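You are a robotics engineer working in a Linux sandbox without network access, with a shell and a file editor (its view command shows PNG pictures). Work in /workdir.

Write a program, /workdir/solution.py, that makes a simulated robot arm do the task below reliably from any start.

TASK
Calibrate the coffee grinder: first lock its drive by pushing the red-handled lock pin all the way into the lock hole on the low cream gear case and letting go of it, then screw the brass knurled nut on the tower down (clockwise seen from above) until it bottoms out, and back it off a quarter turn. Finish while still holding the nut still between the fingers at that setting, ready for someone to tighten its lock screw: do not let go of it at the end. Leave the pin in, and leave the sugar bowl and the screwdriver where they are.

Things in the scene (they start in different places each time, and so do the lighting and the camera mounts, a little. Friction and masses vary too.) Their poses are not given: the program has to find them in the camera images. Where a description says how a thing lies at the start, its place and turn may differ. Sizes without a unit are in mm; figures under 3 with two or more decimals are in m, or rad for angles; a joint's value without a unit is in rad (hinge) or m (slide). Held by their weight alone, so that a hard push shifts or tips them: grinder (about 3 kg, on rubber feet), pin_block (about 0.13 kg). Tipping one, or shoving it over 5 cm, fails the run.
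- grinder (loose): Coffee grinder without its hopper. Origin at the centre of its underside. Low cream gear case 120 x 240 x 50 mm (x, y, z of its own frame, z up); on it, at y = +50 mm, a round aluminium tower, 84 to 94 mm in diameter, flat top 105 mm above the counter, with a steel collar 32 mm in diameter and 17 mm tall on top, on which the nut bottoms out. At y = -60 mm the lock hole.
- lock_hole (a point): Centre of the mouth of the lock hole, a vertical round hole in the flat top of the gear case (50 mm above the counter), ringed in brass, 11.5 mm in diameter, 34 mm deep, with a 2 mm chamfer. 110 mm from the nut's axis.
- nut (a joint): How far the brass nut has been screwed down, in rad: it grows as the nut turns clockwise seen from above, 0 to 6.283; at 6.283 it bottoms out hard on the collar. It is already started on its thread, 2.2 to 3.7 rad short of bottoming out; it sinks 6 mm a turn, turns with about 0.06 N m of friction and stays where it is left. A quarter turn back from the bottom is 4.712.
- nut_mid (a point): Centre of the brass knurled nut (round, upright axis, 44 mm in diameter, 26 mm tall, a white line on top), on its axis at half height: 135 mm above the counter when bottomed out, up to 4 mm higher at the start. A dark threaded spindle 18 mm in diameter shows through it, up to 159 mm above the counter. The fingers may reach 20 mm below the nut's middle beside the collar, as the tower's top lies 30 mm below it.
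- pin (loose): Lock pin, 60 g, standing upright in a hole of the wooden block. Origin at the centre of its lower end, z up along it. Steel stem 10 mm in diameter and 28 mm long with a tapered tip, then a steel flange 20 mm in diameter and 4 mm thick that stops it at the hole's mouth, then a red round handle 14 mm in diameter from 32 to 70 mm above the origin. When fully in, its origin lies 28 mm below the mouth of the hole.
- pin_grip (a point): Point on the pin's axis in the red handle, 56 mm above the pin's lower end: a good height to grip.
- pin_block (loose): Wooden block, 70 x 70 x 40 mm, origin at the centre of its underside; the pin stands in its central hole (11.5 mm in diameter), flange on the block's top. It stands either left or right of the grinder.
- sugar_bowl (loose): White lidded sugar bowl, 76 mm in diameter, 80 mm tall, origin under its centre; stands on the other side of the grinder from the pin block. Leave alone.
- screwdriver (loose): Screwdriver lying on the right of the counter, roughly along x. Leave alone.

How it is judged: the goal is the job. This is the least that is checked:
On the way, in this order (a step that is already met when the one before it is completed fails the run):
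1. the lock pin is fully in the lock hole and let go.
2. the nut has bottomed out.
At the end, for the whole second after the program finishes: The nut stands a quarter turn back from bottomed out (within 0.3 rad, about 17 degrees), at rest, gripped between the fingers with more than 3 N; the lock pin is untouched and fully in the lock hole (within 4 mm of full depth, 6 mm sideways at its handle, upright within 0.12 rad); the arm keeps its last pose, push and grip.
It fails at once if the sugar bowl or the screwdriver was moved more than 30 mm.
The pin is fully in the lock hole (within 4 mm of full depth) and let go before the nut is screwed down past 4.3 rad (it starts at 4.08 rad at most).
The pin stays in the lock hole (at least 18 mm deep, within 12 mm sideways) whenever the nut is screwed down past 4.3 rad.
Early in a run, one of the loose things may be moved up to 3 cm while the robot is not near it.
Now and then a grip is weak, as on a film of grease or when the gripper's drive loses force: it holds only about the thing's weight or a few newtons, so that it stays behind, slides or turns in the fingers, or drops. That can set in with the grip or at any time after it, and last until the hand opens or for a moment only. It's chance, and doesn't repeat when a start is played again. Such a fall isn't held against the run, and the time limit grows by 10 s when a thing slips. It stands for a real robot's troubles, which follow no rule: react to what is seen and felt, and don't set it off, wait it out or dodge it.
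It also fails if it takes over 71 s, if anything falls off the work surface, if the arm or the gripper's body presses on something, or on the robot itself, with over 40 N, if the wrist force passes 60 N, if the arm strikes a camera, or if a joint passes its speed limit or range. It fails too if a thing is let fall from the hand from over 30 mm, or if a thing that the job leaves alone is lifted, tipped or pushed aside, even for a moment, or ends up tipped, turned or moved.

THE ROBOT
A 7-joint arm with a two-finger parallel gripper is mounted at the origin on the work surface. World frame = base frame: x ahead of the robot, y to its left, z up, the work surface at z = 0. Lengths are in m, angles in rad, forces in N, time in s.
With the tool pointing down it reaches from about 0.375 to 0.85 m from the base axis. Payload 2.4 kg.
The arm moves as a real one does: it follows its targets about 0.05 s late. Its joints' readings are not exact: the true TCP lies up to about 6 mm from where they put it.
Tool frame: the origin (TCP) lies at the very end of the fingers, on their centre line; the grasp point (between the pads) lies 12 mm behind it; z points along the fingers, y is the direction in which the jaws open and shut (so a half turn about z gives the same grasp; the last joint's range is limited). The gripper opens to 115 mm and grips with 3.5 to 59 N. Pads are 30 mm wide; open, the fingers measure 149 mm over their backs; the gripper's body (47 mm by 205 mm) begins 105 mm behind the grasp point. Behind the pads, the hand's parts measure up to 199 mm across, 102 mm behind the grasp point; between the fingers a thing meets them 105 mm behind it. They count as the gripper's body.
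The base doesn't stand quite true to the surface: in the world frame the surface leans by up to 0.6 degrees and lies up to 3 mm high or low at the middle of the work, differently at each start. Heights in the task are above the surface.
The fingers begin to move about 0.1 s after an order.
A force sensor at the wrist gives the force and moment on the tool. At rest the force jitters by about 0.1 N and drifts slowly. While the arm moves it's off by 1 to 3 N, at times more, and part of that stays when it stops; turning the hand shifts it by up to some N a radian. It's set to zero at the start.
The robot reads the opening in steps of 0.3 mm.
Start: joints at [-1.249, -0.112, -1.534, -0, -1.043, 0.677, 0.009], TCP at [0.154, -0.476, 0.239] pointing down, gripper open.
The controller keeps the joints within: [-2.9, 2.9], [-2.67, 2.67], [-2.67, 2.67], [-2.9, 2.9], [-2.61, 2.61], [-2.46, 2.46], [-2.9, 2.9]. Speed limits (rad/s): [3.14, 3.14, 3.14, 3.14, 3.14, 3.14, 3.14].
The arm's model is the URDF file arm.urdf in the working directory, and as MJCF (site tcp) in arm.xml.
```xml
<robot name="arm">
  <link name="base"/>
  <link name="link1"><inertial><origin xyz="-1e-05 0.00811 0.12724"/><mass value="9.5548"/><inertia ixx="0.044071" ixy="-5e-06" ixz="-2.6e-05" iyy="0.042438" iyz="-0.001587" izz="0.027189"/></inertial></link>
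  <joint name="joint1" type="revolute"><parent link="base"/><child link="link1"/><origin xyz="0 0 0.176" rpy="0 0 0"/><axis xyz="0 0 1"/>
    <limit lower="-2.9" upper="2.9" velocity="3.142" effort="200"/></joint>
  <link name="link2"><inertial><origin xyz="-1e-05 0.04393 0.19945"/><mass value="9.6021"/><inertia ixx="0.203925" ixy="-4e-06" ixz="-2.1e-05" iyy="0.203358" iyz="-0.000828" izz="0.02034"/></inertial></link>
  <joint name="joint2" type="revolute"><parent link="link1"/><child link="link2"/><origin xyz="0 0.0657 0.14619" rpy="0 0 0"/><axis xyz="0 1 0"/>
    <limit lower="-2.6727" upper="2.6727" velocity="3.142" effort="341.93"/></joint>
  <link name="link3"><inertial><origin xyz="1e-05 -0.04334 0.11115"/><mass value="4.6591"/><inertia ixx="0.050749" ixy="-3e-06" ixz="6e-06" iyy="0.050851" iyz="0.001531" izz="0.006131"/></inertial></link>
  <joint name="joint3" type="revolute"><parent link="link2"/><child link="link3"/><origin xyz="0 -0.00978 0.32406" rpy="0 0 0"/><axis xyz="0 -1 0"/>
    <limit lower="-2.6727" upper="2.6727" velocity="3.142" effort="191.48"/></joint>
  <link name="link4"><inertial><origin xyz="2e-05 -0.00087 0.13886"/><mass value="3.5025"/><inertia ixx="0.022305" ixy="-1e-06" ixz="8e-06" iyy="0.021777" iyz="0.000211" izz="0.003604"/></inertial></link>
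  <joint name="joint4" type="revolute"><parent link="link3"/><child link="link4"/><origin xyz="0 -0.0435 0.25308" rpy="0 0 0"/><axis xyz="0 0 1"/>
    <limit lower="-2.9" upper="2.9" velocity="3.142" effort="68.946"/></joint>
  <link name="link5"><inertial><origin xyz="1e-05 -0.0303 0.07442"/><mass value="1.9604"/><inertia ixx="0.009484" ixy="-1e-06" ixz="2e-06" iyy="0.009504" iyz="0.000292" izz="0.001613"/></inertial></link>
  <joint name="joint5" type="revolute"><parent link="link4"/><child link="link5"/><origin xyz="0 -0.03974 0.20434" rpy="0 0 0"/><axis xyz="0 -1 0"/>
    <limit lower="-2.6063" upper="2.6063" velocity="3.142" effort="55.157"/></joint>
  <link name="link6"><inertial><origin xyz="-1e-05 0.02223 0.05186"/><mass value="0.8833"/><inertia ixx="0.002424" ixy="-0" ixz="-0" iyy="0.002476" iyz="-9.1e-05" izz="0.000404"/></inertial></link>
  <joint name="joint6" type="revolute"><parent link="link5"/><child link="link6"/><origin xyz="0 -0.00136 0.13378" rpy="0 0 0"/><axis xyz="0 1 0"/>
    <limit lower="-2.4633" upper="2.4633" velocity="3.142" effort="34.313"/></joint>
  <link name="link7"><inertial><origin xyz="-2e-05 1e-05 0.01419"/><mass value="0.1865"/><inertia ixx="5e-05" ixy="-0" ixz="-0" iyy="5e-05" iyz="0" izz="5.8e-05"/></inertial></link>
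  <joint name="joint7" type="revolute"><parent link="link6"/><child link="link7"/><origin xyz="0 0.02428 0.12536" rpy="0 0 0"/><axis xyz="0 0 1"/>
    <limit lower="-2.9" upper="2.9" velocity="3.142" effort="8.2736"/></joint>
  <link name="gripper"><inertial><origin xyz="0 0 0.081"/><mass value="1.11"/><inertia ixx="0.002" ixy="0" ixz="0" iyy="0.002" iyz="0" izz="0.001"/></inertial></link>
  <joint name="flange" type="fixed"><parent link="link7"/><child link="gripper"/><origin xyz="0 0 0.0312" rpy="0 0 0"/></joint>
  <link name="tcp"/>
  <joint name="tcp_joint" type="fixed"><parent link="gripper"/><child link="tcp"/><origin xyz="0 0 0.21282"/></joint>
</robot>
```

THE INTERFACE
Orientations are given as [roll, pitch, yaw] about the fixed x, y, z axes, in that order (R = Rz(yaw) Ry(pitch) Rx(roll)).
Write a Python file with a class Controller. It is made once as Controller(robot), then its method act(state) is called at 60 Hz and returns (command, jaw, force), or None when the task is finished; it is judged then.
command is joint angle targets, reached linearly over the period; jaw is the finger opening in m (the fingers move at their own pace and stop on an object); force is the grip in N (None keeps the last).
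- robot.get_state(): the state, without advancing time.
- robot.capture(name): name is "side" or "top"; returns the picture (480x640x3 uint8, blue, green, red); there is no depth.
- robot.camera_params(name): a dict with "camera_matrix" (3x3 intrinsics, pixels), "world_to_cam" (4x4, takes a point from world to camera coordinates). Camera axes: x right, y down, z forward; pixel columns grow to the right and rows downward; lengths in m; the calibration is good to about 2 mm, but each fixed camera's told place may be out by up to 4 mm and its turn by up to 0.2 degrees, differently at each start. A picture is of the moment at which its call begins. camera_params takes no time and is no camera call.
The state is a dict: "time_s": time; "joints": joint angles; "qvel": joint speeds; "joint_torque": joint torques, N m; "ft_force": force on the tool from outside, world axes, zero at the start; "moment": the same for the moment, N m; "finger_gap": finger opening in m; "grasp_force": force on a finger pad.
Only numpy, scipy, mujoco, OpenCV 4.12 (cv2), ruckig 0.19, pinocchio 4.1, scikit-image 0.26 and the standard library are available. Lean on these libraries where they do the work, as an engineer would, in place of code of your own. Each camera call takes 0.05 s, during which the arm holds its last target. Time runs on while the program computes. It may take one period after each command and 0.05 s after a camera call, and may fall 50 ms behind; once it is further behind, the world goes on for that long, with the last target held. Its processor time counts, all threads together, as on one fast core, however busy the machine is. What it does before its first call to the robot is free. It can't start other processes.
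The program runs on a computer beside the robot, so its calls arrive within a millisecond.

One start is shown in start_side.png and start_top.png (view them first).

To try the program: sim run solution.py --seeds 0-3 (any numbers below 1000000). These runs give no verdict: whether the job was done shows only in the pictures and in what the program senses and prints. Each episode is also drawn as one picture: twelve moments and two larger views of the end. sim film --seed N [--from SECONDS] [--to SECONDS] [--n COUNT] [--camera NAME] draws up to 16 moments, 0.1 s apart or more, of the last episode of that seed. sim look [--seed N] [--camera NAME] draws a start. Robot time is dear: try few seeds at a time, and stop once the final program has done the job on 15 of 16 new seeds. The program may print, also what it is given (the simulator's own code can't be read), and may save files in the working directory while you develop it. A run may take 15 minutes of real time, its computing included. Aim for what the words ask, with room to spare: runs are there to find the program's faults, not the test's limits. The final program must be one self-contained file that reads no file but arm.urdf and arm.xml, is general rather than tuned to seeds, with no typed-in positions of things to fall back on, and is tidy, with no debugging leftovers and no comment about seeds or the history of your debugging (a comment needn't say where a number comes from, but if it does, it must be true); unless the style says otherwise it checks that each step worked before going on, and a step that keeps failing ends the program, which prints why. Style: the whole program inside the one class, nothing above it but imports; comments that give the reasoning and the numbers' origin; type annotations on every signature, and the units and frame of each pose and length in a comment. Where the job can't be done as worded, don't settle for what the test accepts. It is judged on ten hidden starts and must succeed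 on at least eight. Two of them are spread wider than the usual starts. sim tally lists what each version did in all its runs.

View /workdir/start_side.png

View /workdir/start_top.png

```bash
cd /workdir; ls -la; cat arm.xml; sim --help; nproc
```

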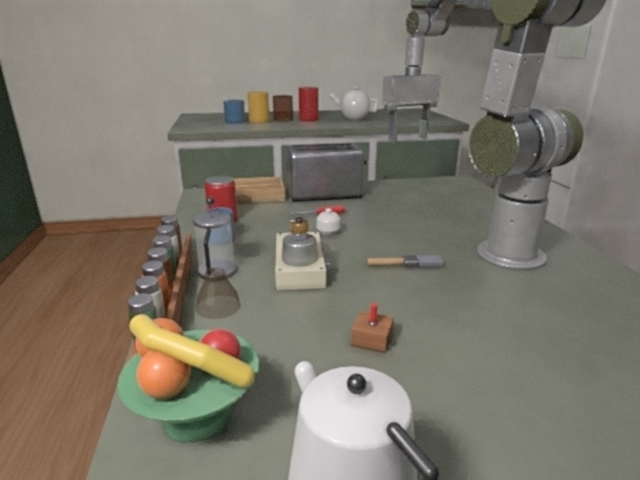

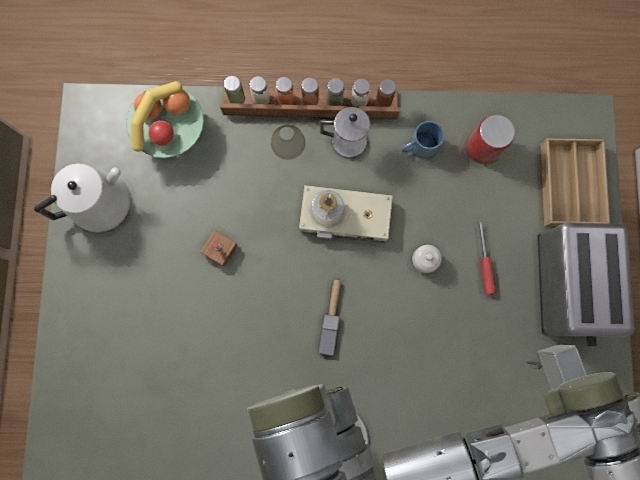

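```text
total 788
drwxr-xr-x  3 agent agent   4096 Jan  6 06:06 .
drwxr-xr-x 23 root  root    4096 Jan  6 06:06 ..
-rw-r--r--  1 agent agent   3492 Jan  1  1970 arm.urdf
-rw-r--r--  1 agent agent   2429 Jan  1  1970 arm.xml
drwxr-xr-x  2 agent agent   4096 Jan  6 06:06 pics
-rw-r--r--  1 agent agent 388654 Jan  1  1970 start_side.png
-rw-r--r--  1 agent agent 395790 Jan  1  1970 start_top.png
<mujoco model="arm">
  <compiler angle="radian" eulerseq="XYZ"/>
  <worldbody>
    <body name="link1" pos="0 0 0.176" euler="0 0 0">
      <joint name="joint1" axis="0 0 1" range="-2.9 2.9" armature="3.41"/>
      <inertial pos="-1e-05 0.00811 0.12724" mass="9.5548" fullinertia="0.044071 0.042438 0.027189 -5e-06 -2.6e-05 -0.001587"/>
      <body name="link2" pos="0 0.0657 0.14619" euler="0 0 0">
        <joint name="joint2" axis="0 1 0" range="-2.6727 2.6727" armature="8.64"/>
        <inertial pos="-1e-05 0.04393 0.19945" mass="9.6021" fullinertia="0.203925 0.203358 0.02034 -4e-06 -2.1e-05 -0.000828"/>
        <body name="link3" pos="0 -0.00978 0.32406" euler="0 0 0">
          <joint name="joint3" axis="0 -1 0" range="-2.6727 2.6727" armature="3.05"/>
          <inertial pos="1e-05 -0.04334 0.11115" mass="4.6591" fullinertia="0.050749 0.050851 0.006131 -3e-06 6e-06 0.001531"/>
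          <body name="link4" pos="0 -0.0435 0.25308" euler="0 0 0">
            <joint name="joint4" axis="0 0 1" range="-2.9 2.9" armature="0.569"/>
            <inertial pos="2e-05 -0.00087 0.13886" mass="3.5025" fullinertia="0.022305 0.021777 0.003604 -1e-06 8e-06 0.000211"/>
            <body name="link5" pos="0 -0.03974 0.20434" euler="0 0 0">
              <joint name="joint5" axis="0 -1 0" range="-2.6063 2.6063" armature="0.381"/>
              <inertial pos="1e-05 -0.0303 0.07442" mass="1.9604" fullinertia="0.009484 0.009504 0.001613 -1e-06 2e-06 0.000292"/>
              <body name="link6" pos="0 -0.00136 0.13378" euler="0 0 0">
                <joint name="joint6" axis="0 1 0" range="-2.4633 2.4633" armature="0.202"/>
                <inertial pos="-1e-05 0.02223 0.05186" mass="0.8833" fullinertia="0.002424 0.002476 0.000404 -0 -0 -9.1e-05"/>
                <body name="link7" pos="0 0.02428 0.12536" euler="0 0 0">
                  <joint name="joint7" axis="0 0 1" range="-2.9 2.9" armature="0.0206"/>
                  <inertial pos="-2e-05 1e-05 0.01419" mass="0.1865" fullinertia="5e-05 5e-05 5.8e-05 -0 -0 0"/>
                  <body name="gripper" pos="0 0 0.0312" euler="0 0 0">
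                    <inertial pos="0 0 0.081" mass="1.11" diaginertia="0.002 0.002 0.001"/>
                    <site name="tcp" pos="0 0 0.21282"/>
                  </body>
                </body>
              </body>
            </body>
          </body>
        </body>
      </body>
    </body>
  </worldbody>
</mujoco>usage: sim [-h] {run,look,film,tally} ...

positional arguments:
  {run,look,film,tally}

options:
  -h, --help            show this help message and exit
4
```

```bash
cd /workdir; sim run --help; sim look --help; sim film --help; for s in 1 2 3; do sim look --seed $s; done; ls pics
```

```text
usage: sim run [-h] [--seeds SEEDS] [--film] program

positional arguments:
  program

options:
  -h, --help     show this help message and exit
  --seeds SEEDS
  --film
usage: sim look [-h] [--seed SEED] [--camera CAMERA]

options:
  -h, --help       show this help message and exit
  --seed SEED
  --camera CAMERA
usage: sim film [-h] [--seed SEED] [--from START] [--to STOP] [--n N]
                [--camera CAMERA]

options:
  -h, --help       show this help message and exit
  --seed SEED
  --from START
  --to STOP
  --n N
  --camera CAMERA
picture: /workdir/pics/look_1.png
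picture: /workdir/pics/look_2.png
picture: /workdir/pics/look_3.png
look_1.png
look_2.png
look_3.png
```

View /workdir/pics/look_1.png

View /workdir/pics/look_2.png

View /workdir/pics/look_3.png

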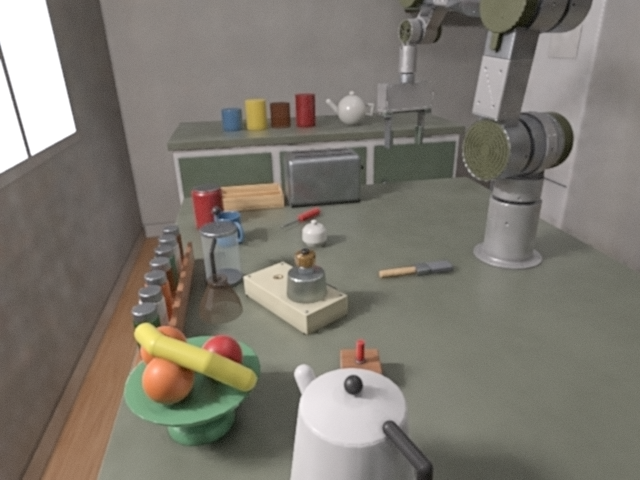

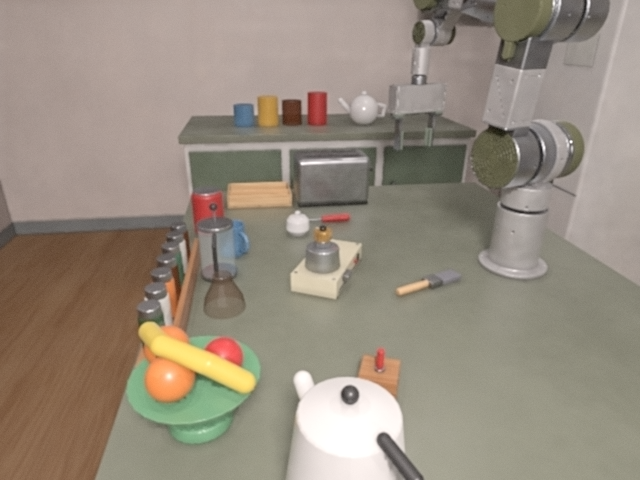

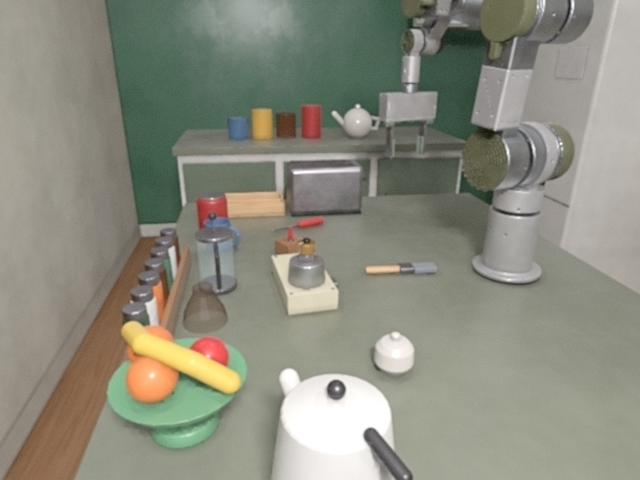

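```bash
cd /workdir; mkdir -p data; cat > grab.py <<'E'
import numpy as np, pickle, time, os
class Controller:
    def __init__(s, robot):
        d={}
        for c in ('top','side'):
            d[c]=[robot.capture(c) for _ in range(3)]; d[c+'_p']=robot.camera_params(c)
        d['state']=robot.get_state()
        import hashlib
        n=hashlib.md5(np.array(d['top_p']['world_to_cam']).tobytes()).hexdigest()[:6]
        pickle.dump(d,open(f'/workdir/data/g_{n}.pkl','wb'))
        print(n, np.linalg.inv(d['top_p']['world_to_cam'])[:3,3], np.linalg.inv(d['side_p']['world_to_cam'])[:3,3])
        if len(os.listdir('/workdir/data'))<2: print(d['top_p'],d['side_p'],d['state'])
    def act(s, st): return None
E
time sim run grab.py --seeds 0-11; ls data
```

```text
seed 0: ran (1.6 s)
  peaks (forces smoothed over 0.04 s; joint_speed as a share of its limit): {'wrist_N': 1.25, 'joint_speed': 0.01}
  printed:
    628a21 [0.27135622 0.01588719 1.6407294 ] [0.72913021 1.06020743 0.56072455]
seed 1: ran (1.6 s)
  peaks (forces smoothed over 0.04 s; joint_speed as a share of its limit): {'wrist_N': 1.24, 'joint_speed': 0.01}
  printed:
    9731cc [0.26980564 0.03574805 1.66289603] [0.73322816 1.07815956 0.56425526]
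    {'camera_matrix': array([[606.06502099,   0.        , 321.8470916 ],
           [  0.        , 606.06502099, 224.68768722],
           [  0.        ,   0.        ,   1.        ]]), 'world_to_cam': array([[-1.99586118e-02, -9.99794416e-01, -3.57480772e-03,
             4.70701815e-02],
           [-9.84383794e-01,  2.02762077e-02, -1.74864007e-01,
             5.55648125e-01],
           [ 1.74900541e-01,  2.89399534e-05, -9.84586106e-01,
             1.59007414e+00],
           [ 0.00000000e+00,  0.00000000e+00,  0.00000000e+00,
             1.00000000e+00]])} {'camera_matrix': array([[457.51288285,   0.        , 321.01056395],
           [  0.        , 457.51288285, 242.83392231],
           [  0.        ,   0.        ,   1.        ]]), 'world_to_cam': array([[-0.98328793,  0.18157388, -0.0132581 ,  0.53268973],
           [ 0.08408905,  0.38836706, -0.9176601 ,  0.03741642],
           [-0.1614741 , -0.90343896, -0.39714502,  1.31653987],
           [ 0.        ,  0.        ,  0.        ,  1.        ]])} {'time_s': 0.3, 'joints': array([-1.24929604e+00, -1.06329137e-01, -1.54466512e+00,  1.39916029e-03,
           -1.04563230e+00,  6.76893421e-01,  8.80134243e-03]), 'qvel': array([ 0.00311748, -0.01321024,  0.01820806, -0.00234689,  0.00752296,
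           -0.00242037,  0.00052557]), 'joint_torque': array([ 2.30279832e-01, -3.37404366e+01,  3.90540372e+01, -1.69361608e+00,
            2.78460965e+00,  4.81988208e-02,  3.63906341e-02]), 'ft_force': array([-0.13581725,  0.37216945, -0.47407801]), 'moment': array([ 0.01959518, -0.00209899, -0.00508062]), 'grasp_force': 0.0, 'finger_gap': 0.115354}
seed 2: ran (1.6 s)
  peaks (forces smoothed over 0.04 s; joint_speed as a share of its limit): {'wrist_N': 1.17, 'joint_speed': 0.01}
  printed:
    e7b3fc [0.26278857 0.04120802 1.66281158] [0.72322931 1.07644696 0.59491796]
seed 3: ran (1.6 s)
  peaks (forces smoothed over 0.04 s; joint_speed as a share of its limit): {'wrist_N': 1.24, 'joint_speed': 0.01}
  printed:
    89aa96 [0.26247205 0.03103888 1.66009487] [0.70313668 1.08365862 0.55442968]
seed 4: ran (1.6 s)
  peaks (forces smoothed over 0.04 s; joint_speed as a share of its limit): {'wrist_N': 0.13, 'joint_speed': 0.0}
  printed:
    25d34c [0.2664828  0.0249659  1.66963348] [0.74769324 1.05242233 0.5810064 ]
seed 5: ran (1.6 s)
  peaks (forces smoothed over 0.04 s; joint_speed as a share of its limit): {'wrist_N': 1.25, 'joint_speed': 0.01}
  printed:
    48c6ed [0.26526041 0.03313921 1.65131383] [0.71277906 1.0697969  0.57890147]
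seed 6: ran (1.6 s)
  peaks (forces smoothed over 0.04 s; joint_speed as a share of its limit): {'wrist_N': 1.22, 'joint_speed': 0.01}
  printed:
    0b22db [0.30479999 0.01795714 1.65715252] [0.73404255 1.06101313 0.56687577]
seed 7: ran (1.6 s)
  peaks (forces smoothed over 0.04 s; joint_speed as a share of its limit): {'wrist_N': 1.28, 'joint_speed': 0.01}
  printed:
    f6b329 [0.24563761 0.01311659 1.64415929] [0.70838198 1.0532522  0.58206978]
seed 8: ran (1.6 s)
  peaks (forces smoothed over 0.04 s; joint_speed as a share of its limit): {'wrist_N': 0.06, 'joint_speed': 0.0}
  printed:
    284fc5 [0.292759   0.04628499 1.6555366 ] [0.74623909 1.0665623  0.58773752]
seed 9: ran (1.6 s)
  peaks (forces smoothed over 0.04 s; joint_speed as a share of its limit): {'wrist_N': 0.14, 'joint_speed': 0.0}
  printed:
    03e0c0 [0.27529596 0.03962455 1.6654912 ] [0.74636983 1.08124709 0.56982743]
seed 10: ran (1.6 s)
  peaks (forces smoothed over 0.04 s; joint_speed as a share of its limit): {'wrist_N': 1.24, 'joint_speed': 0.01}
  printed:
    cc5b71 [0.30302431 0.02062396 1.67374517] [0.7502958  1.07819299 0.59411396]
seed 11: ran (1.6 s)
  peaks (forces smoothed over 0.04 s; joint_speed as a share of its limit): {'wrist_N': 1.27, 'joint_speed': 0.01}
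  printed:
    ad0e64 [0.25656888 0.03286139 1.66668686] [0.7327837  1.06335423 0.58741027]
12 run
g_03e0c0.pkl
g_0b22db.pkl
g_25d34c.pkl
g_284fc5.pkl
g_48c6ed.pkl
g_628a21.pkl
g_89aa96.pkl
g_9731cc.pkl
g_ad0e64.pkl
g_cc5b71.pkl
g_e7b3fc.pkl
g_f6b329.pkl

real	0m30.992s
user	0m0.060s
sys	0m0.024s
```

```bash
cd /workdir; i=0; for n in 628a21 9731cc e7b3fc 89aa96 25d34c 48c6ed 0b22db f6b329 284fc5 03e0c0 cc5b71 ad0e64; do mv data/g_$n.pkl data/s$i.pkl; i=$((i+1)); done
cat > m.py <<'E'
import pickle,cv2,numpy as np
T=[];S=[]
for i in range(12):
    d=pickle.load(open(f'data/s{i}.pkl','rb'))
    T.append(cv2.resize(d['top'][0][110:330,150:510],None,fx=1.5,fy=1.5,interpolation=cv2.INTER_CUBIC))
    S.append(cv2.resize(d['side'][0][180:400,160:460],None,fx=1.6,fy=1.6,interpolation=cv2.INTER_CUBIC))
    print(np.std(d['top'][0].astype(float)-d['top'][1])/1.41)
cv2.imwrite('pics/T.png',np.vstack([np.hstack(T[i:i+3]) for i in range(0,12,3)]))
cv2.imwrite('pics/S.png',np.vstack([np.hstack(S[i:i+3]) for i in range(0,12,3)]))
d=pickle.load(open('data/s0.pkl','rb'))
a=np.mean(d['top'],0).astype(np.uint8);b=np.mean(d['side'],0).astype(np.uint8)
cv2.imwrite('pics/Z.png',np.vstack([cv2.resize(a[170:280,190:410],None,fx=6,fy=6,interpolation=cv2.INTER_CUBIC),cv2.resize(b[205:360,230:450],None,fx=6,fy=6,interpolation=cv2.INTER_CUBIC)]))
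E
python m.py
```

View /workdir/pics/T.png

View /workdir/pics/S.png

View /workdir/pics/Z.png

```text
2.265450119887664
2.1728717337471966
2.365453877040695
2.2678363647645354
2.0620432400035718
2.2559074296403705
2.4191073557331855
2.2891991999185115
2.2603281271657205
2.0568444162528468
2.363516560320687
2.2529661057338735
```

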